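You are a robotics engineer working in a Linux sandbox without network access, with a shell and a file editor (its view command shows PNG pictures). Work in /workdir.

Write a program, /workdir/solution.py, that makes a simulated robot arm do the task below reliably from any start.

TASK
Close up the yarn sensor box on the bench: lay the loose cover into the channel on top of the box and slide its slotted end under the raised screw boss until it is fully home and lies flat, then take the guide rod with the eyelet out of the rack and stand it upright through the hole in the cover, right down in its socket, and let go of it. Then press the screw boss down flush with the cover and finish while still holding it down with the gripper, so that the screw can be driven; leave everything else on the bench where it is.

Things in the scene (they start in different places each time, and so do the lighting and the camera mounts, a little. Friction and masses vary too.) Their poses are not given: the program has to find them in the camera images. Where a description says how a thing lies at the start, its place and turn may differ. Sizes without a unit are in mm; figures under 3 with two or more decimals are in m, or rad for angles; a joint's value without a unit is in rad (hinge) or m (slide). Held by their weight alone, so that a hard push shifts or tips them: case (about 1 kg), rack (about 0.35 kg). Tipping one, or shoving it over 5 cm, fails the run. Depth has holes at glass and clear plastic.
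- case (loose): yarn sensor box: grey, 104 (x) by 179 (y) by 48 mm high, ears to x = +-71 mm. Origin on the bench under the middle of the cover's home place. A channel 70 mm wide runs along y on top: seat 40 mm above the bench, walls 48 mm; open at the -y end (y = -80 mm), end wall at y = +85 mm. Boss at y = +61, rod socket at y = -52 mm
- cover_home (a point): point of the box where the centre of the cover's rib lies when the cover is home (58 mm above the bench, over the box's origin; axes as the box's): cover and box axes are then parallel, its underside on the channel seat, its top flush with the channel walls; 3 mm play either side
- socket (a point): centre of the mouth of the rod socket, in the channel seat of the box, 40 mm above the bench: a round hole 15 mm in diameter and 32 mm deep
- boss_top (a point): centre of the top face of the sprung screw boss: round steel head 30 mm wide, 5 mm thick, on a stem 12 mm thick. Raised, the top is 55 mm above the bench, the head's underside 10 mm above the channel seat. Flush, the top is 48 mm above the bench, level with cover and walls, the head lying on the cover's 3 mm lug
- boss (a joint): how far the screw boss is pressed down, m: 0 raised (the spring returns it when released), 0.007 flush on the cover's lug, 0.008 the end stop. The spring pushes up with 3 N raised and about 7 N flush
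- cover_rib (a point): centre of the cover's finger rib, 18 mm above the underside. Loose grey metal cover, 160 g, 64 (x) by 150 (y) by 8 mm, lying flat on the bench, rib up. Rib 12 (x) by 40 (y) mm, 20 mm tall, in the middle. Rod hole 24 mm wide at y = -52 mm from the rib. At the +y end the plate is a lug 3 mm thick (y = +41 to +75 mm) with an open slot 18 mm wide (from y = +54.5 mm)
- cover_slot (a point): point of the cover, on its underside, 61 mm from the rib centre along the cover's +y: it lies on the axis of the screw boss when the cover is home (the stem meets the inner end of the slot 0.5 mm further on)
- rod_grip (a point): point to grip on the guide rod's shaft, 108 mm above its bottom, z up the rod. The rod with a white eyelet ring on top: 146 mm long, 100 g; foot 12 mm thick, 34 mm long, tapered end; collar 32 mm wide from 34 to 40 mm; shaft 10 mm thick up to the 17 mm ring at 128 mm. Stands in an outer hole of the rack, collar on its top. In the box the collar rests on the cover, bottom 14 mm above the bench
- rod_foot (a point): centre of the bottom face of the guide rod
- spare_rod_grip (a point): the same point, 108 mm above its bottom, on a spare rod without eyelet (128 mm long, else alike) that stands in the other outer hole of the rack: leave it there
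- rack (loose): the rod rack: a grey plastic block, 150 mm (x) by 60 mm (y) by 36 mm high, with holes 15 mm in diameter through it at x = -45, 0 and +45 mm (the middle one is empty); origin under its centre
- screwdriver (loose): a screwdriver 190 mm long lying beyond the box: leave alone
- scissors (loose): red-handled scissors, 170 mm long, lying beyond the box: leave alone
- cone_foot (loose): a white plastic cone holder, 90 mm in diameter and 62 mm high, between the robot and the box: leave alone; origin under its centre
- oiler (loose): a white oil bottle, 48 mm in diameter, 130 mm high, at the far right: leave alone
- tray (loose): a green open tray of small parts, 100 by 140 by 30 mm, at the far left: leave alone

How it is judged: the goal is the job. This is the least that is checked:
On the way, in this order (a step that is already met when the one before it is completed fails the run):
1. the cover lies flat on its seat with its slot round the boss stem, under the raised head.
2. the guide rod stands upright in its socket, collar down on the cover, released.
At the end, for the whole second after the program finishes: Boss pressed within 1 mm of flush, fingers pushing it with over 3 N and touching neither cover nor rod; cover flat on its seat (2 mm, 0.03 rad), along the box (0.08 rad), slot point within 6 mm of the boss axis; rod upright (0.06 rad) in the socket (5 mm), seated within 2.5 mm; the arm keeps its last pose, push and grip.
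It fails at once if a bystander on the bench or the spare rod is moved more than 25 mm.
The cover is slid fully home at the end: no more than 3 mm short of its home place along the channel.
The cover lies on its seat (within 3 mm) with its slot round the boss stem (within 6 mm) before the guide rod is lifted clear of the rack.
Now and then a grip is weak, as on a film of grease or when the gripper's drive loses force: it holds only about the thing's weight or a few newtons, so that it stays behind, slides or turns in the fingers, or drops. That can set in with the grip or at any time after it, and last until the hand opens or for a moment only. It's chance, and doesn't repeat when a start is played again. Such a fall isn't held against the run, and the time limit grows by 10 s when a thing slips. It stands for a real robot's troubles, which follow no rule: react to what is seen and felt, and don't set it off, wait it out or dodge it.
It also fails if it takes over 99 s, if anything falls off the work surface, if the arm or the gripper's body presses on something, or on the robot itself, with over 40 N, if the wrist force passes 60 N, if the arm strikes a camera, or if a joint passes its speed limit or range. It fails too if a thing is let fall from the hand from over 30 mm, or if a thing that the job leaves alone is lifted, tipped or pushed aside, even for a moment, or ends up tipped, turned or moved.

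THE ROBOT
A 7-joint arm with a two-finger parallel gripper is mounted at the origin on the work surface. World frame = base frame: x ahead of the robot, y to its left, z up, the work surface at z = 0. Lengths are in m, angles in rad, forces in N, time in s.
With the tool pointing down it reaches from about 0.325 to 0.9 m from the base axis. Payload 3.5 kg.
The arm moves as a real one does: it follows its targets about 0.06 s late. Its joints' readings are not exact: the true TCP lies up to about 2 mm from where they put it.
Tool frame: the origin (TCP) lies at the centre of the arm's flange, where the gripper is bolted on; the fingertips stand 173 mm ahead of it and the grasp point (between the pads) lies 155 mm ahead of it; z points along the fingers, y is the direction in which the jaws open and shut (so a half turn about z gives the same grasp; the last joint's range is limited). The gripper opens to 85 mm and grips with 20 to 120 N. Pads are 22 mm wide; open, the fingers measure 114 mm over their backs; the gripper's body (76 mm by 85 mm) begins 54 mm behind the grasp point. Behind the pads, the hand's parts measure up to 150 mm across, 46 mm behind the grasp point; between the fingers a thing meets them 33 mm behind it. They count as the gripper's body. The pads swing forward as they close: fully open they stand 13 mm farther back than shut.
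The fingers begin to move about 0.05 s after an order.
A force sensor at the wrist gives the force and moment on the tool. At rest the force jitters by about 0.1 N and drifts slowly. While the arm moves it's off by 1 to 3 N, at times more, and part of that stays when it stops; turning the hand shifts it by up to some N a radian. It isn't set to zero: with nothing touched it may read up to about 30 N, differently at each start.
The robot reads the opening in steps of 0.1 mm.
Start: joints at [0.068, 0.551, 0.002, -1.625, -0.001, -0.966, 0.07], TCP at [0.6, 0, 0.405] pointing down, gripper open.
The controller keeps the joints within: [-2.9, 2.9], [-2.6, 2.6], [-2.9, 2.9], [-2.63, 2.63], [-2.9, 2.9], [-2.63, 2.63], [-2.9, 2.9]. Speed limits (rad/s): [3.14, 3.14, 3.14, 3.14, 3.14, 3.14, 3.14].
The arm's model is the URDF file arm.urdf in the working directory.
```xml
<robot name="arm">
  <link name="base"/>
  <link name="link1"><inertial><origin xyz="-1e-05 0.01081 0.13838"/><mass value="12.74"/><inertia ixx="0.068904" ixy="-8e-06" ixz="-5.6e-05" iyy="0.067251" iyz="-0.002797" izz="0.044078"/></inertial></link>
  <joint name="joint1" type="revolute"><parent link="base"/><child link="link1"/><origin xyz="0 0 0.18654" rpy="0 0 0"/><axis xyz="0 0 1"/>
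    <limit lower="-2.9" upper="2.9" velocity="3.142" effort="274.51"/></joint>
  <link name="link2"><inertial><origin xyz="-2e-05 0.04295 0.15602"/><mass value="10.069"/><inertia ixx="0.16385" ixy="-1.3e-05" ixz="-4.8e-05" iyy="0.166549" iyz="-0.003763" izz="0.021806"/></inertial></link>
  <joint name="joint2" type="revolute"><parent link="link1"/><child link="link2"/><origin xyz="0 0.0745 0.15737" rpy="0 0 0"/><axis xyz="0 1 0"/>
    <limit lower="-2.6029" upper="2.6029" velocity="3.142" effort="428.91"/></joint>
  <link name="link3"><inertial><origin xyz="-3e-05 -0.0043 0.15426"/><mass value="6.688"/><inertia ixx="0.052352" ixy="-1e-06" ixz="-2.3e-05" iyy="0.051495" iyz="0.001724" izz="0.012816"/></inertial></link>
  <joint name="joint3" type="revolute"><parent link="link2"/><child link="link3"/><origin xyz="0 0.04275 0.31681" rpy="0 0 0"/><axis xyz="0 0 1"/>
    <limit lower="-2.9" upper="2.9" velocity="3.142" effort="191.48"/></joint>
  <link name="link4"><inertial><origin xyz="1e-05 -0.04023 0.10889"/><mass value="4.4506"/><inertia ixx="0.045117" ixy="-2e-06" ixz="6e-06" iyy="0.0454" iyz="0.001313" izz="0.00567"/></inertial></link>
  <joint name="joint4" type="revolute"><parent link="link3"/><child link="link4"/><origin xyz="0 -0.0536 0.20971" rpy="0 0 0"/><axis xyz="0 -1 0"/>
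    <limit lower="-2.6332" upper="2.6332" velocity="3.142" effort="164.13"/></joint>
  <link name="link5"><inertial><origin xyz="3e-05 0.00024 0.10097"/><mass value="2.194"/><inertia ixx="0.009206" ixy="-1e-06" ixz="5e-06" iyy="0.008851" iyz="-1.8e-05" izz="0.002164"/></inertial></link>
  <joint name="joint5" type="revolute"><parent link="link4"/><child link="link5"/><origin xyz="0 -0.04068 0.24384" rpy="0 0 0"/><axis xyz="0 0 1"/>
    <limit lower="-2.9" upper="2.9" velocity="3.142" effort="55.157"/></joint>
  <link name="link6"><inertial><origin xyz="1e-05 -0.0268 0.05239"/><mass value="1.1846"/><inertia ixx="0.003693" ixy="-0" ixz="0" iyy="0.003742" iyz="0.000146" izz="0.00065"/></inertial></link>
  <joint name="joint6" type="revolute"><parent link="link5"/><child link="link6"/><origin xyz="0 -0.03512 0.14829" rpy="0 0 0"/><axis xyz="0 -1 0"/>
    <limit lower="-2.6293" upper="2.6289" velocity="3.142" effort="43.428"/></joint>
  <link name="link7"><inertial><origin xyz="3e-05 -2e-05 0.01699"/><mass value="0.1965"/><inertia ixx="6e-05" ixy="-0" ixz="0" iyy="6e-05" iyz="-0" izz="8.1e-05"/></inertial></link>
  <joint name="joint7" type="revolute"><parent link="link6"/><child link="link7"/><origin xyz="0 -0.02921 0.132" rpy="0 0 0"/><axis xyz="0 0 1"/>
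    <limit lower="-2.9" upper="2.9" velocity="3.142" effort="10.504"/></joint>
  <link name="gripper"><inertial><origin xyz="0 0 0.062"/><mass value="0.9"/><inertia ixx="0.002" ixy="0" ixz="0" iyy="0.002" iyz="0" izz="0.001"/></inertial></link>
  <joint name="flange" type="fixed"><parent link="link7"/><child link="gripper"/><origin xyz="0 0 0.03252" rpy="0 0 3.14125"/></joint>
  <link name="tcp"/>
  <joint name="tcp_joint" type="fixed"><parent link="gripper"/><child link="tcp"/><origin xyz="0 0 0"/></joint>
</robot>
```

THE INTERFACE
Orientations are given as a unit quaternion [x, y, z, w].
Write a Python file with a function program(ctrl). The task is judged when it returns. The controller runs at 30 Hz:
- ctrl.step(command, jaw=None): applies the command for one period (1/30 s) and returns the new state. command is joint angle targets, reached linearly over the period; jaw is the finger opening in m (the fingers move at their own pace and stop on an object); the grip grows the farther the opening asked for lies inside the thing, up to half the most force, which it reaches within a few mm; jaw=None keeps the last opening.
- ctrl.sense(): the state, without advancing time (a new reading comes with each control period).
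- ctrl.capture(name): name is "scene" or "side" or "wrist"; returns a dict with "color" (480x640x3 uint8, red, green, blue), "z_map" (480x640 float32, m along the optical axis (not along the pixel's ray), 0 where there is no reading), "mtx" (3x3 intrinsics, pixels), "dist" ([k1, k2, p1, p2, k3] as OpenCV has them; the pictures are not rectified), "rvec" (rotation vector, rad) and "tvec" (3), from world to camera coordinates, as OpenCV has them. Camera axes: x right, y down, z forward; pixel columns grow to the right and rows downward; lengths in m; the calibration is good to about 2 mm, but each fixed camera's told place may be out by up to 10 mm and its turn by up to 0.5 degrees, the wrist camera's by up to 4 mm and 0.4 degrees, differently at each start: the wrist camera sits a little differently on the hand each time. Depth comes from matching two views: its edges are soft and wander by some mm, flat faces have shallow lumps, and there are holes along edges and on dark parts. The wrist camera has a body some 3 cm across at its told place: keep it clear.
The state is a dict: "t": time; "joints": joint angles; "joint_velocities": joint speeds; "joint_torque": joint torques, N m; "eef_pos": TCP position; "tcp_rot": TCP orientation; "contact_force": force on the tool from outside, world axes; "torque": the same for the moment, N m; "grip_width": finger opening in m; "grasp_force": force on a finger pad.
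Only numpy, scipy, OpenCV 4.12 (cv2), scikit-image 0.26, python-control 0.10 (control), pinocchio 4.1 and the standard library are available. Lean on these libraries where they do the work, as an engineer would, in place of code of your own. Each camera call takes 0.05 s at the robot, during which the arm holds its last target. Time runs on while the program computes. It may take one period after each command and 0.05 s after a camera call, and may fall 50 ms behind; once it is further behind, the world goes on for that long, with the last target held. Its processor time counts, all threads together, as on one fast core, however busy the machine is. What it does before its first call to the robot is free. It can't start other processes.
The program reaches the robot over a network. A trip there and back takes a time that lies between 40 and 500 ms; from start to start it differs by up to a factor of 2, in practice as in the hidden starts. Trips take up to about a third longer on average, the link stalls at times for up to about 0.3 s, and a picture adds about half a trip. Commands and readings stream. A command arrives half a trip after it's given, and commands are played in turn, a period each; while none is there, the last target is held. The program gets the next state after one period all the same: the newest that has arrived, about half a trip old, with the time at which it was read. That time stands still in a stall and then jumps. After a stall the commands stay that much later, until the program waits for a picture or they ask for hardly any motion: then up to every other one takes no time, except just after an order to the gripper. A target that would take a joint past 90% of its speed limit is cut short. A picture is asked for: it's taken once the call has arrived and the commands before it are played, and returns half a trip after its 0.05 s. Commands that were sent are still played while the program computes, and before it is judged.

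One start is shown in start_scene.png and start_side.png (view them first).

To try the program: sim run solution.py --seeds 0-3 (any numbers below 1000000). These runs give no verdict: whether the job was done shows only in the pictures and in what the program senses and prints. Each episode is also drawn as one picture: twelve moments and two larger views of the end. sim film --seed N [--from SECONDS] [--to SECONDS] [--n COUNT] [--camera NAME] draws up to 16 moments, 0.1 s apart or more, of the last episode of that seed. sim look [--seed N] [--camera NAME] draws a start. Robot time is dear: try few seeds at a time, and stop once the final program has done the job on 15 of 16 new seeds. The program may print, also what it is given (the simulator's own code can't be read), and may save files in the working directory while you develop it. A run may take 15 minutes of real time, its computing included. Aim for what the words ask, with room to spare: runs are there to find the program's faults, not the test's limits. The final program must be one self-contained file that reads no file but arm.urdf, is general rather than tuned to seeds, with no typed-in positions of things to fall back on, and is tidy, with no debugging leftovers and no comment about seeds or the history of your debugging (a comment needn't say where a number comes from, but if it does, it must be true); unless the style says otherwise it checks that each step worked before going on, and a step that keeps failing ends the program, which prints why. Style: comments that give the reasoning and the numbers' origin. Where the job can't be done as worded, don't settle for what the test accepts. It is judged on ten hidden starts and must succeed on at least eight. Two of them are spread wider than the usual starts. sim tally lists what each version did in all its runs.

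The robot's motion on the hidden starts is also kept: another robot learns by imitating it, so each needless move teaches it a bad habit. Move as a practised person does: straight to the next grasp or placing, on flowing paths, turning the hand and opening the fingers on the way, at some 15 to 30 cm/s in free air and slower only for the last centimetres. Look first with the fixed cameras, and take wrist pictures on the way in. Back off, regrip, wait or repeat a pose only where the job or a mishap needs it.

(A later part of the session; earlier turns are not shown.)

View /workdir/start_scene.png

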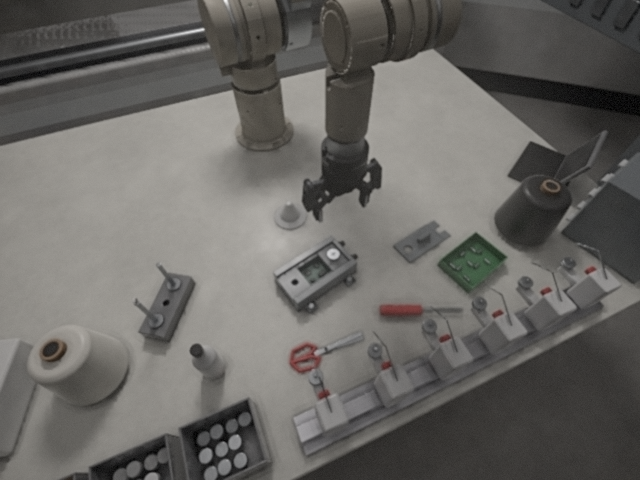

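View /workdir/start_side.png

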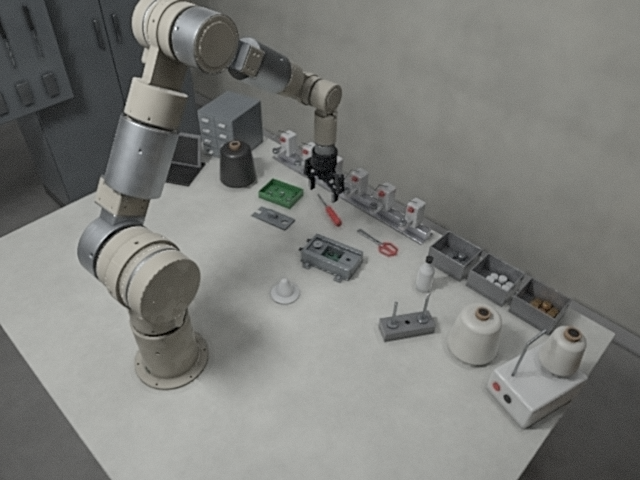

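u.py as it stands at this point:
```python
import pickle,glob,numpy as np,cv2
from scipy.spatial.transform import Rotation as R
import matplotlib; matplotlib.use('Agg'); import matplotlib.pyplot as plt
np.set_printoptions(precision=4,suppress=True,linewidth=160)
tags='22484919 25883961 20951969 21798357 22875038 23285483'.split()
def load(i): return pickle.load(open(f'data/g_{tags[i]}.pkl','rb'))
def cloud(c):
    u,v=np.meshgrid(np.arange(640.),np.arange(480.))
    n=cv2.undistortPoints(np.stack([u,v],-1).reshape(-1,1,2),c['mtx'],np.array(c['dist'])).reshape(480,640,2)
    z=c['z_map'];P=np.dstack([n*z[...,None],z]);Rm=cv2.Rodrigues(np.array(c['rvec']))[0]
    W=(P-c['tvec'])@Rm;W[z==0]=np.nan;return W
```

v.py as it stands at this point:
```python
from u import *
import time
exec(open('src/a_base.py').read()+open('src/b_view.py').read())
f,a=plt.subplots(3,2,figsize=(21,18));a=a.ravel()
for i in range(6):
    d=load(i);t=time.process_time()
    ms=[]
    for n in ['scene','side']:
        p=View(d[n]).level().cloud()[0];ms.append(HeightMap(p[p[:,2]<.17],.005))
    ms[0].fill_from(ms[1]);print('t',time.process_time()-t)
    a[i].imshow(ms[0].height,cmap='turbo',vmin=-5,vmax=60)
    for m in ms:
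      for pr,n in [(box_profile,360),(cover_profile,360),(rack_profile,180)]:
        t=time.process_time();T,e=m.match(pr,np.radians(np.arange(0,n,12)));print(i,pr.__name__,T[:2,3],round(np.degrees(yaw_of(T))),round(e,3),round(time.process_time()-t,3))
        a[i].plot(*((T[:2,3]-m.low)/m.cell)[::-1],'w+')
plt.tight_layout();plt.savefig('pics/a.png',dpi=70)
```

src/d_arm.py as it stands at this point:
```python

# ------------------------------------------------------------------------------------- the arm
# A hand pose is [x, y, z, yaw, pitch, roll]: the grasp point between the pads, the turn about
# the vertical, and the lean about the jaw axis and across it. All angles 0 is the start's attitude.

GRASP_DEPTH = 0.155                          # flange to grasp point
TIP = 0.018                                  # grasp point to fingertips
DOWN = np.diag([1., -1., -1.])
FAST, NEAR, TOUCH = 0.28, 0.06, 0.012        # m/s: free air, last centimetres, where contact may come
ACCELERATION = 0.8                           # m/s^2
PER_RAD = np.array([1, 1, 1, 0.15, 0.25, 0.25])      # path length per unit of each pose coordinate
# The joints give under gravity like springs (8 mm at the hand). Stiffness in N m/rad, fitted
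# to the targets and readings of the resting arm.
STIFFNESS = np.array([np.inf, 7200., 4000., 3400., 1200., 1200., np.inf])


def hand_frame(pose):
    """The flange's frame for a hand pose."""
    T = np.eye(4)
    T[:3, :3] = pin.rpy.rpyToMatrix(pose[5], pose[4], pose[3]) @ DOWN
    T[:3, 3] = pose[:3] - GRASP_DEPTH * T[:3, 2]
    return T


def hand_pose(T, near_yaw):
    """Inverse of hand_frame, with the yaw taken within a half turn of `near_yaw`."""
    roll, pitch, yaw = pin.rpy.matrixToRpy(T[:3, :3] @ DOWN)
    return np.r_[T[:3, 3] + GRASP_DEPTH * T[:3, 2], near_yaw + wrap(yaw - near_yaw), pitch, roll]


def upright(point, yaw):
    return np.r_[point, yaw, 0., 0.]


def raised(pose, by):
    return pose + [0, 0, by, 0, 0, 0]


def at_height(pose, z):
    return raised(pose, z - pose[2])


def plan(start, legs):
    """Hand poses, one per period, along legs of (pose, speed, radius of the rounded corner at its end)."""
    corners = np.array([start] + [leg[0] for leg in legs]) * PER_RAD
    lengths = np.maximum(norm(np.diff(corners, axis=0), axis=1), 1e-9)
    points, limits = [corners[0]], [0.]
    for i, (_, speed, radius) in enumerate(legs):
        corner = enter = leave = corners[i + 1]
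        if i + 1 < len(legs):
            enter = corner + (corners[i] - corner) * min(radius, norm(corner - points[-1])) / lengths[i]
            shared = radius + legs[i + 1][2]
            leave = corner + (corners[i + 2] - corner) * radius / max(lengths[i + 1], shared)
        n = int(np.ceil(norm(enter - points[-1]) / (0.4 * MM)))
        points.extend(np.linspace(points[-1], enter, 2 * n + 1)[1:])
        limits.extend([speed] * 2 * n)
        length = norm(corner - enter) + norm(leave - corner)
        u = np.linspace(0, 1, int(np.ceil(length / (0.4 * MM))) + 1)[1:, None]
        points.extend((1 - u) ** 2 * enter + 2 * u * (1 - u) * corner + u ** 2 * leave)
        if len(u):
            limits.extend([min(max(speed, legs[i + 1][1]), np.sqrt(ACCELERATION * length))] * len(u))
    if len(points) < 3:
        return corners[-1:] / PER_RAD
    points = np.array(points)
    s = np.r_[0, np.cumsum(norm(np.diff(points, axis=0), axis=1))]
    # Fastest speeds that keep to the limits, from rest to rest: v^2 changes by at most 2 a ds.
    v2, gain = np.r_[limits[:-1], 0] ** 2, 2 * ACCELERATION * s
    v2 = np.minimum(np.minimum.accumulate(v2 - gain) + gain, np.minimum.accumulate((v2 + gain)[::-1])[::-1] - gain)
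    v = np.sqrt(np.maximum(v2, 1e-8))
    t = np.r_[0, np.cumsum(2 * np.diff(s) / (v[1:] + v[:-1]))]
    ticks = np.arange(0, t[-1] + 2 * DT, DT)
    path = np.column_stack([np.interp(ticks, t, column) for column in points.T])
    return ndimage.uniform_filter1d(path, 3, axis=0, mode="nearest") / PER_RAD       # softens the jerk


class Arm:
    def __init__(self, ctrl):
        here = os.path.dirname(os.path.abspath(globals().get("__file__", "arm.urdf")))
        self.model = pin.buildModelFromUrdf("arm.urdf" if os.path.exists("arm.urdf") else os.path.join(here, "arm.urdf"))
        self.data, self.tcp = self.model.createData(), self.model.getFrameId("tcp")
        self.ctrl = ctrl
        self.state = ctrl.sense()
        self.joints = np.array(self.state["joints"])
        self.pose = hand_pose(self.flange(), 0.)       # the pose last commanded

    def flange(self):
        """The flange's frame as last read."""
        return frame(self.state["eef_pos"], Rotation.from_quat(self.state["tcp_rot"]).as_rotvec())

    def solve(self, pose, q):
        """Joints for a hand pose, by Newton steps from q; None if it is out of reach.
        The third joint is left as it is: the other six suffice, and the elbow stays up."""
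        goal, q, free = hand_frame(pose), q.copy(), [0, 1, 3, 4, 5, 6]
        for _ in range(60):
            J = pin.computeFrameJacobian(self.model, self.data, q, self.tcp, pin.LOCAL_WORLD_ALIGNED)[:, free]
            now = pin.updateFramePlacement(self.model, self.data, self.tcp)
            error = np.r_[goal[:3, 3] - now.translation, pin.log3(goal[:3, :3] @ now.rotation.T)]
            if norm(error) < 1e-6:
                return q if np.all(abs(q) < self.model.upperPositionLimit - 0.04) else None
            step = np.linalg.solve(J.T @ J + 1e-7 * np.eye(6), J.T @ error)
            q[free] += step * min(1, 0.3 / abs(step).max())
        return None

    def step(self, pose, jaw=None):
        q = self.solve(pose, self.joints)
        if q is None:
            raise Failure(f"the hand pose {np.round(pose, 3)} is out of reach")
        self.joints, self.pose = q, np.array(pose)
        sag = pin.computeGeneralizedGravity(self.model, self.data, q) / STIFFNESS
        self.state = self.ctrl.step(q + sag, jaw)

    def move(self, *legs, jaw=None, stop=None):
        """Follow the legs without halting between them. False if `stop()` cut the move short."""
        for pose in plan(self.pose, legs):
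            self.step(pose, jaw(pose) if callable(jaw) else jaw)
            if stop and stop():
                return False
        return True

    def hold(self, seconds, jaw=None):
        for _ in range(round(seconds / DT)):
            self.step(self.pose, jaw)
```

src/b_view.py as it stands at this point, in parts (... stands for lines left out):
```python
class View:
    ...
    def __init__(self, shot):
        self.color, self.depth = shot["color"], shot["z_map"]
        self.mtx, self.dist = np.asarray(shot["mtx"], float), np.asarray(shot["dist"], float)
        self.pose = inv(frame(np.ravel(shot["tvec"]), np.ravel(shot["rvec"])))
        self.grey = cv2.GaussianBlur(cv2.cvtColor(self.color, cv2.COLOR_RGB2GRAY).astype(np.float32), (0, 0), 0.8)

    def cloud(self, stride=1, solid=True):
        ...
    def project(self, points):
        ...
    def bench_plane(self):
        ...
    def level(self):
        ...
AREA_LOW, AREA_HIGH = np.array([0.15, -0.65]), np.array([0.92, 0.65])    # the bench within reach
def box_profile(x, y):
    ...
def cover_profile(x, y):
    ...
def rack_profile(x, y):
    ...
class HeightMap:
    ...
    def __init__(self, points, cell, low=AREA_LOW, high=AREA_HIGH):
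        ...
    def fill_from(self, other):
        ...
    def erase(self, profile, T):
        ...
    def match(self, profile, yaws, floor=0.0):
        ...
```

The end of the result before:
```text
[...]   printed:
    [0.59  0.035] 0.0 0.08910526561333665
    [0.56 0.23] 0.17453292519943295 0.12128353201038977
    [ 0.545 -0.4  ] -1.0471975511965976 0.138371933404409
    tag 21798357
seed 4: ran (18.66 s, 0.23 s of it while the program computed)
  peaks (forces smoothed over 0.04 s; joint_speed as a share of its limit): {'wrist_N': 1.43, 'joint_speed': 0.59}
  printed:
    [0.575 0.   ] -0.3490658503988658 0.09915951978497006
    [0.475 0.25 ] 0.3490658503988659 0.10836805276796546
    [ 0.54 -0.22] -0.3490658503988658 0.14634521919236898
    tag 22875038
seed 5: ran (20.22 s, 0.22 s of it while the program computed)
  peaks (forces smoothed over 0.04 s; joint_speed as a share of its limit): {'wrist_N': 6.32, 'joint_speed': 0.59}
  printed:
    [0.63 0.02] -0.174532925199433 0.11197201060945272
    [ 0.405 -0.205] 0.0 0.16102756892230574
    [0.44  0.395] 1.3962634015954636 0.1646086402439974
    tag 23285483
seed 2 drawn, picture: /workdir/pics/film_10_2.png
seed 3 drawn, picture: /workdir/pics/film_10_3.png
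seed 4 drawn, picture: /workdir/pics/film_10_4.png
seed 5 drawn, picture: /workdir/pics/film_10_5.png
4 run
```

```bash
cd /workdir; cat >> u.py <<'E'
def rec(i,p='c'): return pickle.load(open(f'data/{p}_{tags[i] if isinstance(i,int) else i}.pkl','rb'))
def src(*n): return ''.join(open(glob.glob(f'src/{k}_*.py')[0]).read() for k in n)
E
cat > v.py <<'E'
from u import *
exec(src('a','b','d'))
m=pin.buildModelFromUrdf('arm.urdf');dd=m.createData()
rows=[];G=[];E=[]
for i in range(2,6):
    log,sh=rec(i)
    rows.append(np.hstack([sh[k][1]['color'] for k in (7,9,10)]))
    for s in sh[3:]:
        q,_,st=log[s[3]+16];G.append(pin.computeGeneralizedGravity(m,dd,st['joints']).copy());E.append(q-st['joints'])
G=np.array(G);E=np.array(E)
for j in range(7):
    k=(G[:,j]@E[:,j])/(G[:,j]@G[:,j]+1e-12);print(j,1/(k+1e-12),(E[:,j]-k*G[:,j]).std()*1e3,E[:,j].mean()*1e3,G[:,j].mean())
cv2.imwrite('pics/a.png',np.vstack(rows)[...,::-1])
f,a=plt.subplots(3,1,figsize=(16,10))
t=[l[2]['t'] for l in log]
a[0].plot(t,[l[2]['contact_force']-log[0][2]['contact_force'] for l in log]);a[1].plot(t,[l[2]['eef_pos'] for l in log]);a[2].plot(t,[l[2]['torque']-log[0][2]['torque'] for l in log])
plt.tight_layout();plt.savefig('pics/b.png',dpi=70)
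for s in sh[2:]:
    st=s[2];F=frame(st['eef_pos'],R.from_quat(st['tcp_rot']).as_rotvec());M=inv(F)@View(s[1]).pose
    print(st['t'],M[:3,3]*1e3,pin.log3(M[:3,:3]),(st['eef_pos']-log[s[3]+16][2]['eef_pos'])*1e3,st['grip_width'])
E
python3 v.py
```

View /workdir/pics/a.png

View /workdir/pics/b.png

```text
0 466836.7510177622 0.24447531935923592 -0.07192429097888087 6.876443858772066e-17
1 -415512.7275916788 0.5441422838555209 0.15168442249278125 -67.76520398062677
2 -257504.45580680078 0.22900278194047669 0.024518263942260622 -5.63739261417879
3 289062.1973889021 0.0869710631011085 0.047906818461666834 15.091866234706817
4 -39206.56095892064 0.14272958539799635 0.026637791006284935 -1.013373711039868
5 -4573.552382854377 0.07094640975121991 -0.00932346701381509 0.04028139997944224
6 -0.19201364956249983 0.019860984964945053 -0.01257360755295726 -2.1316306495344007e-07
0.8167 [ 70.3384 -20.585   31.5035] [-0.2184 -0.2187  1.5607] [-19.4444 -10.5625  35.4917] 0.085422
1.85 [ 69.9605 -21.4692  34.4664] [-0.2215 -0.2225  1.5592] [ 0.0119 -0.0322 -0.9494] 0.085422
4.0167 [ 70.2868 -20.7937  31.469 ] [-0.2187 -0.2184  1.5581] [ 0.0145 -0.0022  0.8885] 0.085422
6.975 [ 70.4478 -20.2724  31.5242] [-0.218  -0.2195  1.5659] [ 0.0015 -0.0015  0.0009] 0.085422
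10.0333 [ 69.753  -21.6033  31.5012] [-0.2178 -0.2189  1.5566] [ 0.1609 -0.0375  0.2753] 0.085422
11.55 [ 69.9396 -20.0266  33.7527] [-0.2234 -0.218   1.561 ] [-0.1608  0.2875 -0.7189] 0.04002
13.2833 [ 70.4589 -20.8202  29.4381] [-0.2141 -0.2195  1.5604] [ 0.1518 -0.4403  0.5089] 0.04002
16.8167 [ 70.6246 -20.5731  31.468 ] [-0.2178 -0.2189  1.5609] [0.2911 0.5061 0.4837] 0.04002
18.175 [ 70.1944 -20.3601  32.4154] [-0.2217 -0.2171  1.5602] [-0.0652 -0.0111 -0.6553] 0.0
```

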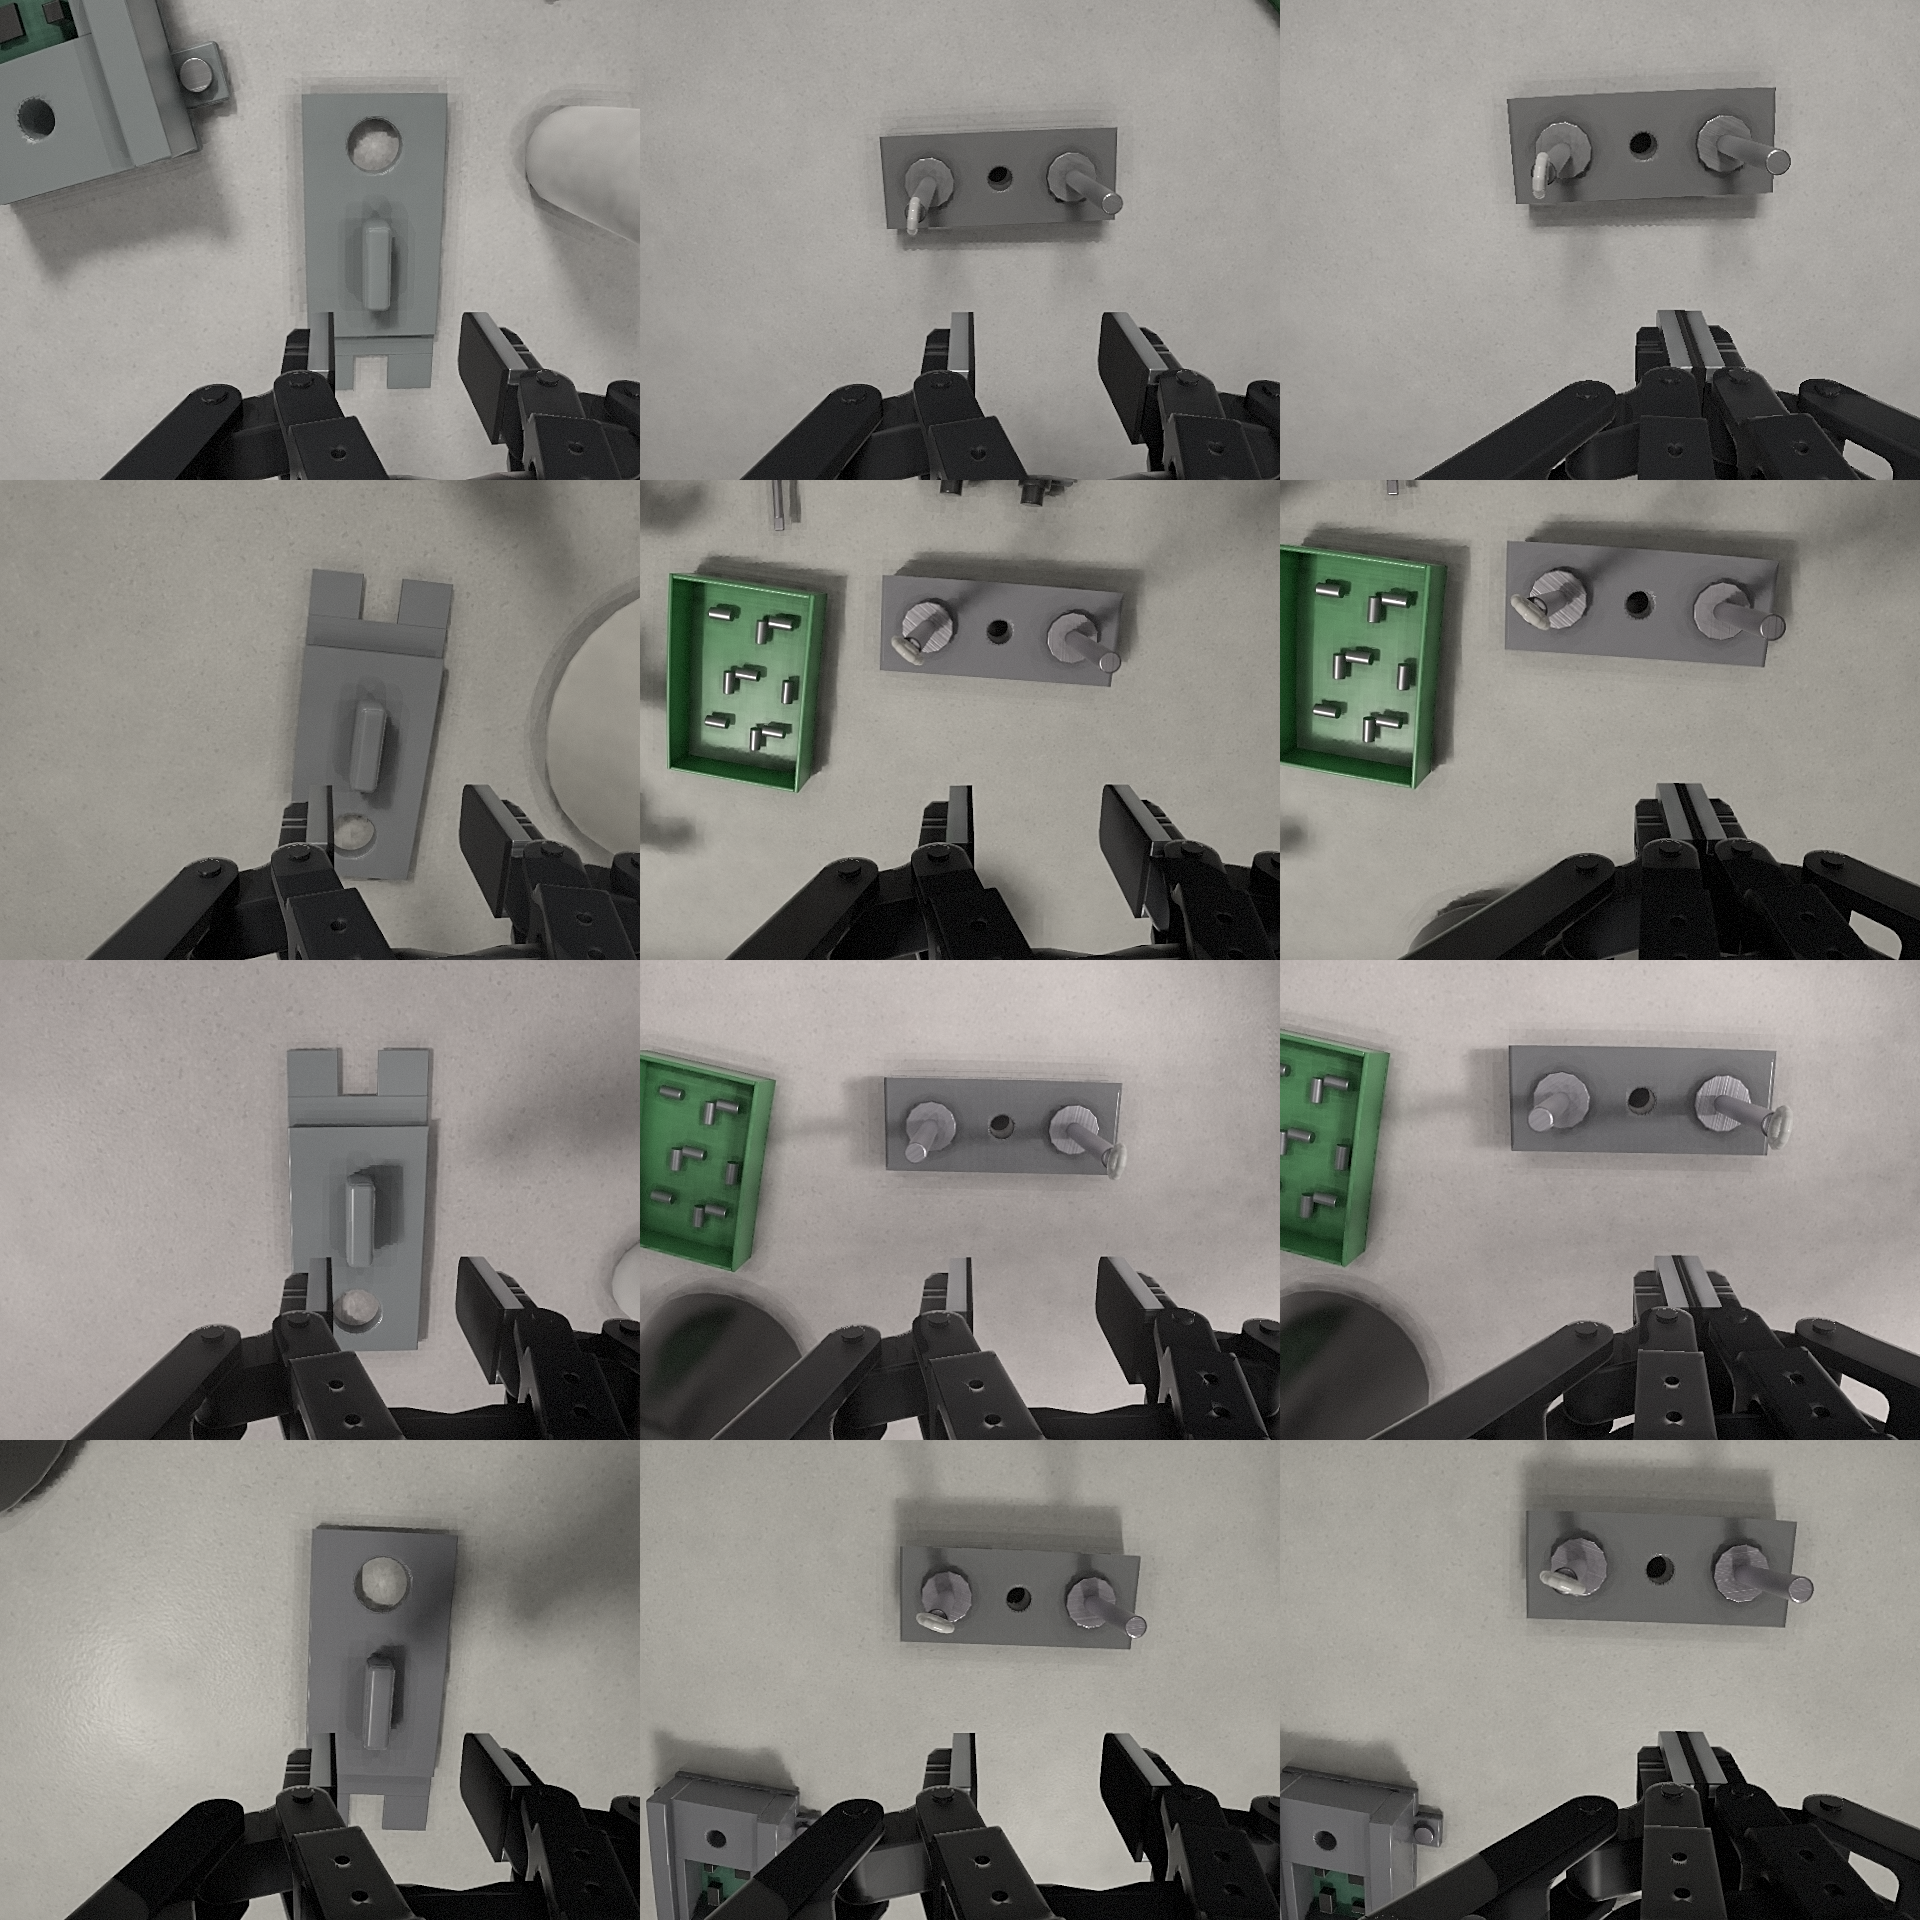

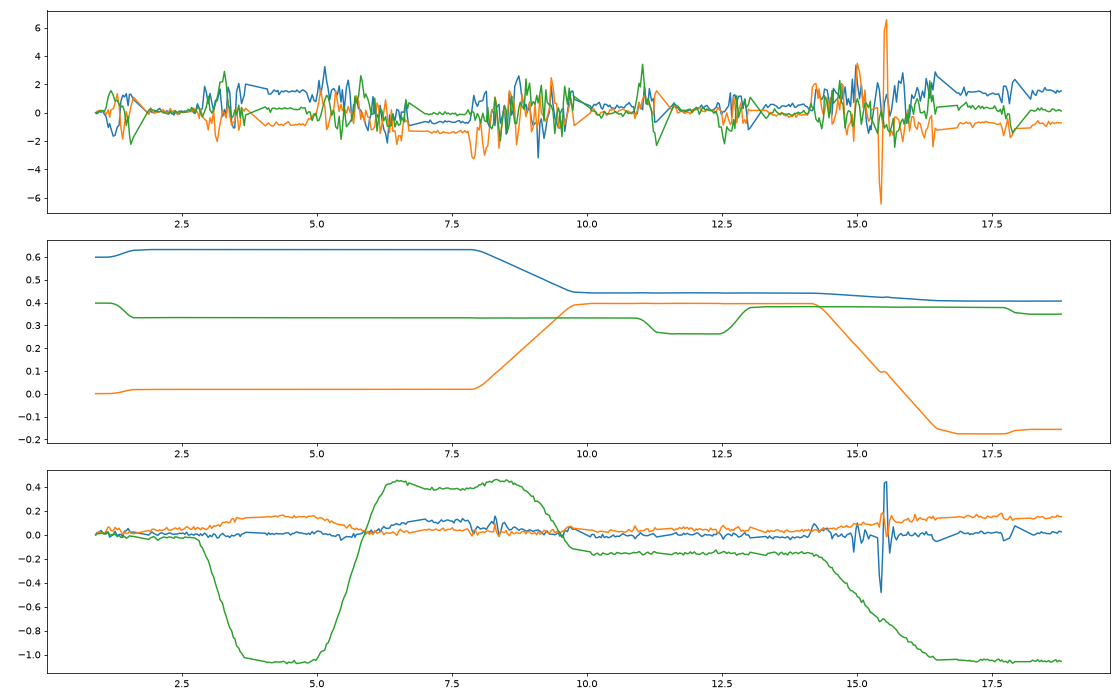

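```bash
cd /workdir; cat > v.py <<'E'
from u import *
exec(src('a','b','d'))
m=pin.buildModelFromUrdf('arm.urdf');dd=m.createData()
def fk(q): pin.framesForwardKinematics(m,dd,q);return dd.oMf[m.getFrameId('tcp')].homogeneous.copy()
f,a=plt.subplots(3,2,figsize=(18,11))
for c,i in enumerate([2,5]):
    log,sh=rec(i)
    t=[l[2]['t'] for l in log]
    a[0,c].plot(t,[(l[2]['joints']-l[0])*1e3 for l in log],'.-');a[0,c].set_ylim(-4,4)
    a[1,c].plot(t,[(apply(fk(l[2]['joints']),[0,0,.17])-apply(fk(l[0]),[0,0,.17]))*1e3 for l in log],'.-');a[1,c].set_ylim(-3,3);a[1,c].grid()
    print([(s[2]['t'],s[2]['eef_pos'][2]) for s in sh[:3]],fk(log[99][2]['joints'])[:3,3]-log[99][2]['eef_pos'])
    W=cloud(sh[10][1]);a[2,c].imshow(W[50:230,200:560,2]*1e3,vmin=30,vmax=155,cmap='turbo')
plt.tight_layout();plt.savefig('pics/b.png',dpi=80)
E
python3 v.py
```

View /workdir/pics/b.png

```text
[(0.2083, np.float64(0.39752146828002555)), (0.6, np.float64(0.3974690876343561)), (0.9917, np.float64(0.3974803349706181))] [ 0. -0.  0.]
[(0.175, np.float64(0.3975236941468451)), (0.5083, np.float64(0.3974952307749906)), (0.8167, np.float64(0.39747847672039777))] [ 0.  0. -0.]
```

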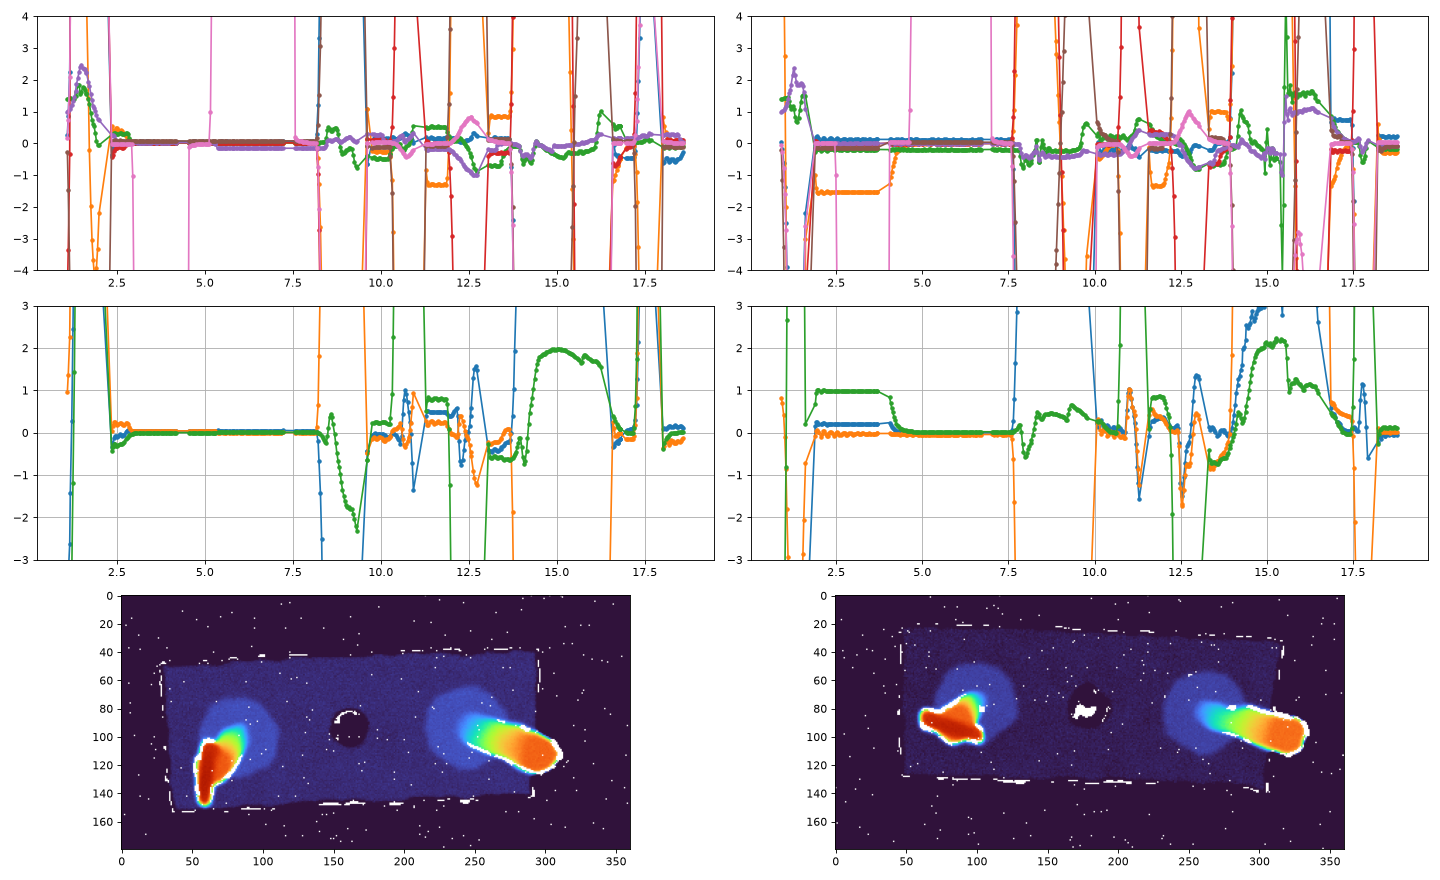

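```bash
cd /workdir; python3 - <<'E'
import re
s=open('src/d_arm.py').read()
a=s.index('# The joints give under');b=s.index('\n\ndef hand_frame')
s=s[:a]+s[b:]
s=s.replace('''        sag = pin.computeGeneralizedGravity(self.model, self.data, q) / STIFFNESS
''','').replace('q + sag','q')
open('src/d_arm.py','w').write(s)
E
cat > src/c_fit.py <<'E'

# ------------------------------------------------------------------ fine fitting, from colour
# Depth edges wander by millimetres but colour edges do not. So a part's outline is fitted to
# the colour picture, and depth gives only the height and tilt of its flat faces.
# An outline has rows of: point (m), tangent, outward normal, height of the wall below the edge (m).

def line(a, b, z, wall):
    """A level edge from a to b (mm) with the material on its left."""
    a, b = np.r_[a, z] * MM, np.r_[b, z] * MM
    tangent = (b - a) / norm(b - a)
    points = np.linspace(a, b, int(norm(b - a) / (2.5 * MM)) + 2)[1:-1]
    return np.array([np.r_[p, tangent, tangent[1], -tangent[0], 0, wall * MM] for p in points])


def chain(corners, z, wall):
    return np.vstack([line(a, b, z, wall) for a, b in zip(corners, corners[1:])])


def circle(y, radius, z, wall, hole=False):
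    """The level rim of a disc or a hole centred on (0, y) (mm)."""
    out = -1 if hole else 1
    turns = np.linspace(0, 2 * np.pi, 48, endpoint=False)
    return np.array([[radius * c * MM, (y + radius * s) * MM, z * MM, -s, c, 0, out * c, out * s, 0, wall * MM]
                     for c, s in zip(np.cos(turns), np.sin(turns))])


def face(x0, x1, y0, y1, z):
    """Points every 4 mm on a level rectangle (mm)."""
    return np.array([[x, y, z] for x in np.arange(x0, x1 + 1, 4) for y in np.arange(y0, y1 + 1, 4)]) * MM


class Shape:
    def __init__(self, outlines, faces=(np.zeros((0, 3)),)):
        self.outline, self.faces = np.vstack(outlines), np.vstack(faces)


BOX = Shape([chain([(35, -80), (52, -80), (52, 99), (-52, 99), (-52, -80), (-35, -80)], 48, 8),
             chain([(-35, -80), (-35, 85), (35, 85), (35, -80)], 48, 8), line((-35, -80), (35, -80), 40, 40),
             circle(61, 15, 55, 5), circle(-52, 7.5, 40, 32, hole=True)],
            [face(41, 45, -74, 93, 48), face(-45, -41, -74, 93, 48), face(-36, 36, 92, 92, 48)])
COVER = Shape([chain([(-32, 41), (-32, -75), (32, -75), (32, 41)], 8, 8), line((32, 41), (-32, 41), 8, 5),
               chain([(32, 41), (32, 75), (9, 75), (9, 54.5), (-9, 54.5), (-9, 75), (-32, 75), (-32, 41)], 3, 3),
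               circle(-52, 12, 8, 8, hole=True)],
              [face(18, 26, -69, 35, 8), face(-26, -18, -69, 35, 8), face(-14, 14, 27, 35, 8), face(-14, 14, -34, -26, 8)])
RACK = Shape([chain([(-75, -30), (75, -30), (75, 30), (-75, 30), (-75, -30)], 36, 36), circle(0, 7.5, 36, 36, hole=True)],
             [face(-68, 68, 20, 24, 36), face(-68, 68, -24, -20, 36)])


def sample(image, pixels, order=1):
    return ndimage.map_coordinates(image, [pixels[..., 1], pixels[..., 0]], order=order, mode="nearest")


def in_picture(view, pixels):
    return np.all((pixels > 6) & (pixels < np.array(view.depth.shape[::-1]) - 7), -1)


def edge_misses(view, outline, T, reach):
    """For the outline's visible points: the pixels from each to the colour edge within `reach`,
    the points, and the pixels gained across the edge per metre that the point moves."""
    points, tangents, normals = apply(T, outline[:, :3]), outline[:, 3:6] @ T[:3, :3].T, outline[:, 6:9] @ T[:3, :3].T
    pixels, depth = view.project(points)
    shift = np.stack([view.project(points + MM * axis)[0] - pixels for axis in np.eye(3)], -1) / MM
    along = np.einsum("nij,nj->ni", shift, tangents)
    across = np.c_[along[:, 1], -along[:, 0]] / np.maximum(norm(along, axis=1), 1e-9)[:, None]
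    gain = np.einsum("ni,nij->nj", across, shift)
    # Where a wall shows as a sliver, its top and bottom edges cannot be told apart.
    sliver = (np.sum(normals * (view.pose[:3, 3] - points), 1) > 0) & (abs(gain @ T[:3, 2]) * outline[:, 9] < 4)
    offsets = np.arange(-reach - 1, reach + 1.1, 0.5)
    contrast = abs(np.gradient(sample(view.grey, pixels[:, None] + offsets[:, None] * across[:, None]), 0.5, axis=1))
    before, here, after = contrast[:, :-2], contrast[:, 1:-1], contrast[:, 2:]
    merit = (here >= before) * (here > after) * (here > 1.5) * np.sqrt(here) * np.exp(-(offsets[1:-1] / reach) ** 2)
    at = np.arange(len(points)), merit.argmax(1)
    miss = offsets[1:-1][at[1]] + 0.25 * (after[at] - before[at]) / np.maximum(2 * here[at] - before[at] - after[at], 1e-6)
    # The nearest depth round the pixel must be the edge's own, or the edge is hidden or absent.
    use = in_picture(view, pixels) & ~sliver & (merit[at] > 0) & (abs(sample(view.nearest, pixels, 0) - depth) < 8 * MM)
    return miss[use], points[use], gain[use]


def face_misses(view, faces, T):
    """As edge_misses, for the depth of the flat faces, in units of 2 mm (its lumps and noise)."""
    points, normal = apply(T, faces), T[:3, 2]
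    if not len(points):
        return np.zeros(0), points, points
    pixels, depth = view.project(points)
    miss = (sample(view.depth, pixels, 0) / depth - 1) * ((points - view.pose[:3, 3]) @ normal)
    use = in_picture(view, pixels) & (abs(miss) < 8 * MM)
    return miss[use] / (2 * MM), points[use], np.tile(normal / (2 * MM), (use.sum(), 1))


def fit(view, shape, T, tilt=False, reaches=(6, 4, 3, 2, 2)):
    """Refine a pose by robust Gauss-Newton steps. Also returns how many outline points then lie
    within a pixel of an edge."""
    free = [0, 1, 2, 3, 4, 5] if tilt else [0, 1, 2, 5]
    T = T.copy()
    for reach in reaches:
        edges = edge_misses(view, shape.outline, T, reach)
        miss, points, gain = (np.concatenate(pair) for pair in zip(edges, face_misses(view, shape.faces, T)))
        J = np.c_[gain, np.cross(points - T[:3, 3], gain)][:, free]
        damping = np.diag(np.repeat([3 * MM, 0.05], 3)[free] ** -2.)     # what is not seen stays as it was
        step = np.zeros(6)
        for _ in range(4):
            weight = 1 / (1 + ((miss - J @ step[free]) / (reach / 3)) ** 2)
            step[free] = np.linalg.solve(J.T * weight @ J + damping, J.T @ (weight * miss))
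        T[:3, :3] = pin.exp3(step[3:]) @ T[:3, :3]
        T[:3, 3] += step[:3]
    return T, int(np.sum(abs(edges[0]) < 1))

E
python3 - <<'E'
s=open('/workdir/src/b_view.py').read()
s=s.replace('''(0, 0), 0.8)
''','''(0, 0), 0.8)
        self.nearest = cv2.erode(np.where(self.depth > 0, self.depth, np.float32(9)), np.ones((9, 9), np.uint8))
''')
open('/workdir/src/b_view.py','w').write(s)
E
cat > v.py <<'E'
from u import *
from scipy.optimize import least_squares
import time
exec(src('a','b','c','d'))
f,a=plt.subplots(2,3,figsize=(21,11));a=a.ravel()
out={}
for i in range(2,6):
    log,sh=rec(i);V=[View(s[1]) for s in sh]
    p=V[0].level().cloud();m=HeightMap(p[p[:,2]<.17],.005)
    for pr,S,ks in [(box_profile,BOX,[2,3,4,5]),(rack_profile,RACK,[9,10]),(cover_profile,COVER,[6,7,8])]:
        T0,e=m.match(pr,np.radians(np.arange(0,360,10)));m.erase(pr,T0);Ts=[]
        for k in ks:
            v=V[k];t=time.process_time();pl=v.bench_plane();v.pose[:3,:3]=pin.exp3(np.array([-pl[1],pl[0],0]))@v.pose[:3,:3]
            T1,e=HeightMap(v.cloud(2),.002,T0[:2,3]-.14,T0[:2,3]+.14).match(pr,yaw_of(T0)+np.radians(np.arange(-9,10,3)),pl[2])
            T,n=fit(v,S,T1);t=time.process_time()-t
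            T2,_=fit(v,Shape([S.outline]),T);T3,_=fit(v,S,T,True)
            print(i,k,T[:3,3]*1e3,'%.4f'%yaw_of(T),n,len(S.outline),'e %.3f t %.3f'%(e,t),'plane',pl*1e3,'edge z %.2f'%(T2[2,3]*1e3),T3[:2,2]*1e3,'rms %.2f'%np.median(abs(edge_misses(v,S.outline,T,2)[0])))
            Ts.append(T)
            if i==3 and k in(2,4,7,9):
                ax=a[(2,4,7,9).index(k)];ax.imshow(v.color);mi,p,_=edge_misses(v,S.outline,T,2);px=v.project(p)[0];ax.scatter(*px.T,c=abs(mi),s=5,vmin=0,vmax=1.5,cmap='jet');ax.axis([px[:,0].min()-20,px[:,0].max()+20,px[:,1].max()+20,px[:,1].min()-20])
        if S is BOX:
            A=np.vstack([np.c_[np.eye(2),-frame(rotvec=[0,0,y])[:2,:2]] for y in [0,0,-1.57,1.57]]);b=np.concatenate([T[:2,3] for T in Ts])
            x=np.linalg.lstsq(A,b,rcond=None)[0];print('cam corr',x[2:]*1e3,(A@x-b)*1e3);V[2].pose[:2,3]+=x[2:];V[2].pose[2,3]-=Ts[0][2,3];out[i]=V[2].pose.copy()
pickle.dump(out,open('data/cal.pkl','wb'))
plt.tight_layout();plt.savefig('pics/b.png',dpi=90)
E
python3 v.py
```

View /workdir/pics/b.png

```text
2 2 [523.6715 -93.2739  -1.7088] -0.2878 215 479 e 0.116 t 0.143 plane [-2.2604 -4.4648 -1.6817] edge z -2.60 [-2.2258  0.6839] rms 0.33
2 3 [523.3034 -93.6191  -1.6452] -0.2890 235 479 e 0.079 t 0.086 plane [-2.3587 -3.4906 -1.7271] edge z -1.54 [ 7.9254 -0.6535] rms 0.40
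2 4 [524.2878 -89.9074  -1.5419] -0.2902 265 479 e 0.108 t 0.055 plane [-5.8421 -1.136  -1.5329] edge z -1.61 [7.6804 4.2151] rms 0.37
2 5 [526.5031 -94.4339  -1.3732] -0.2872 256 479 e 0.100 t 0.054 plane [ 0.1917 -0.2263 -1.4645] edge z -1.84 [-3.6613  1.2936] rms 0.34
cam corr [2.1454 1.164 ] [-0.3019 -0.1162  0.0661  0.2289  0.0615 -0.1742  0.1742  0.0614]
2 9 [430.7553 341.7136  -1.9724] 2.6637 124 216 e 0.348 t 0.049 plane [ 1.4444 -3.6139 -1.6207] edge z -3.17 [4.2595 6.0645] rms 0.33
2 10 [436.1306 352.1305  -1.8503] 2.6134 27 216 e 0.458 t 0.048 plane [ 1.1641 -3.6509 -1.6793] edge z -2.95 [28.9483 69.1737] rms 0.94
2 6 [ 726.7295 -126.516    -2.0773] 2.7950 1 257 e 0.503 t 0.048 plane [-0.0897 -0.8863 -1.7252] edge z -2.38 [-0.2575  5.4954] rms 1.42
2 7 [ 456.     -405.       -1.8974] 2.5133 0 257 e 0.500 t 0.044 plane [-0.0343 -0.8693 -1.8974] edge z -1.90 [0. 0.] rms nan
2 8 [ 722.9946 -125.011    -2.8453] 2.8125 6 257 e 0.507 t 0.047 plane [-0.2103 -1.0503 -1.6063] edge z -4.82 [16.5373 -8.0322] rms 0.25
3 2 [596.7489  28.0291   1.172 ] 0.0539 145 479 e 0.132 t 0.097 plane [-4.1512  1.9513  1.5199] edge z -7.85 [-12.434    1.1377] rms 0.47
3 3 [595.9907  33.4118   0.735 ] 0.0575 269 479 e 0.091 t 0.094 plane [-3.9921  2.0347  1.1654] edge z -0.17 [-3.609   0.9855] rms 0.30
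3 4 [591.4852  33.5714   0.7733] 0.0592 155 479 e 0.117 t 0.049 plane [0.6058 0.329  1.3818] edge z -0.33 [-0.6912  7.5911] rms 0.46
3 5 [597.1536  36.5076   1.0352] 0.0531 109 479 e 0.109 t 0.048 plane [-5.801  -2.8559  1.3757] edge z -3.08 [-0.1049 -2.3361] rms 0.67
cam corr [-1.6625  3.3298] [-0.5737  3.1873  0.1845 -2.1954 -0.301  -0.6904  0.6902 -0.3015]
3 9 [566.0107 225.4944   1.2646] 0.1083 121 216 e 0.401 t 0.042 plane [ 1.2987 -0.2698  1.6842] edge z -3.53 [1.132  6.2191] rms 0.28
3 10 [565.9941 225.8523   0.7721] 0.1080 183 216 e 0.251 t 0.048 plane [ 1.5129 -0.3694  1.5691] edge z -0.83 [-1.8414 15.8019] rms 0.42
3 6 [ 683.     -262.        1.1578] -1.2043 0 257 e 0.538 t 0.048 plane [-5.7273  2.821   1.1578] edge z 1.16 [0. 0.] rms nan
3 7 [ 677.     -538.        0.7806] -1.0996 0 257 e 0.500 t 0.053 plane [-5.8512  2.8422  0.7806] edge z 0.78 [0. 0.] rms nan
numpy/_core/fromnumeric.py:3860: RuntimeWarning: Mean of empty slice.
  return _methods._mean(a, axis=axis, dtype=dtype,
numpy/_core/_methods.py:144: RuntimeWarning: invalid value encountered in scalar divide
  ret = ret.dtype.type(ret / rcount)
Traceback (most recent call last):
  File "/workdir/v.py", line 20, in <module>
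    ax=a[(2,4,7,9).index(k)];ax.imshow(v.color);mi,p,_=edge_misses(v,S.outline,T,2);px=v.project(p)[0];ax.scatter(*px.T,c=abs(mi),s=5,vmin=0,vmax=1.5,cmap='jet');ax.axis([px[:,0].min()-20,px[:,0].max()+20,px[:,1].max()+20,px[:,1].min()-20])
                                                                                       ~~~~~~~~~^^^
  File "<string>", line 81, in project
TypeError: 'NoneType' object is not subscriptable
```

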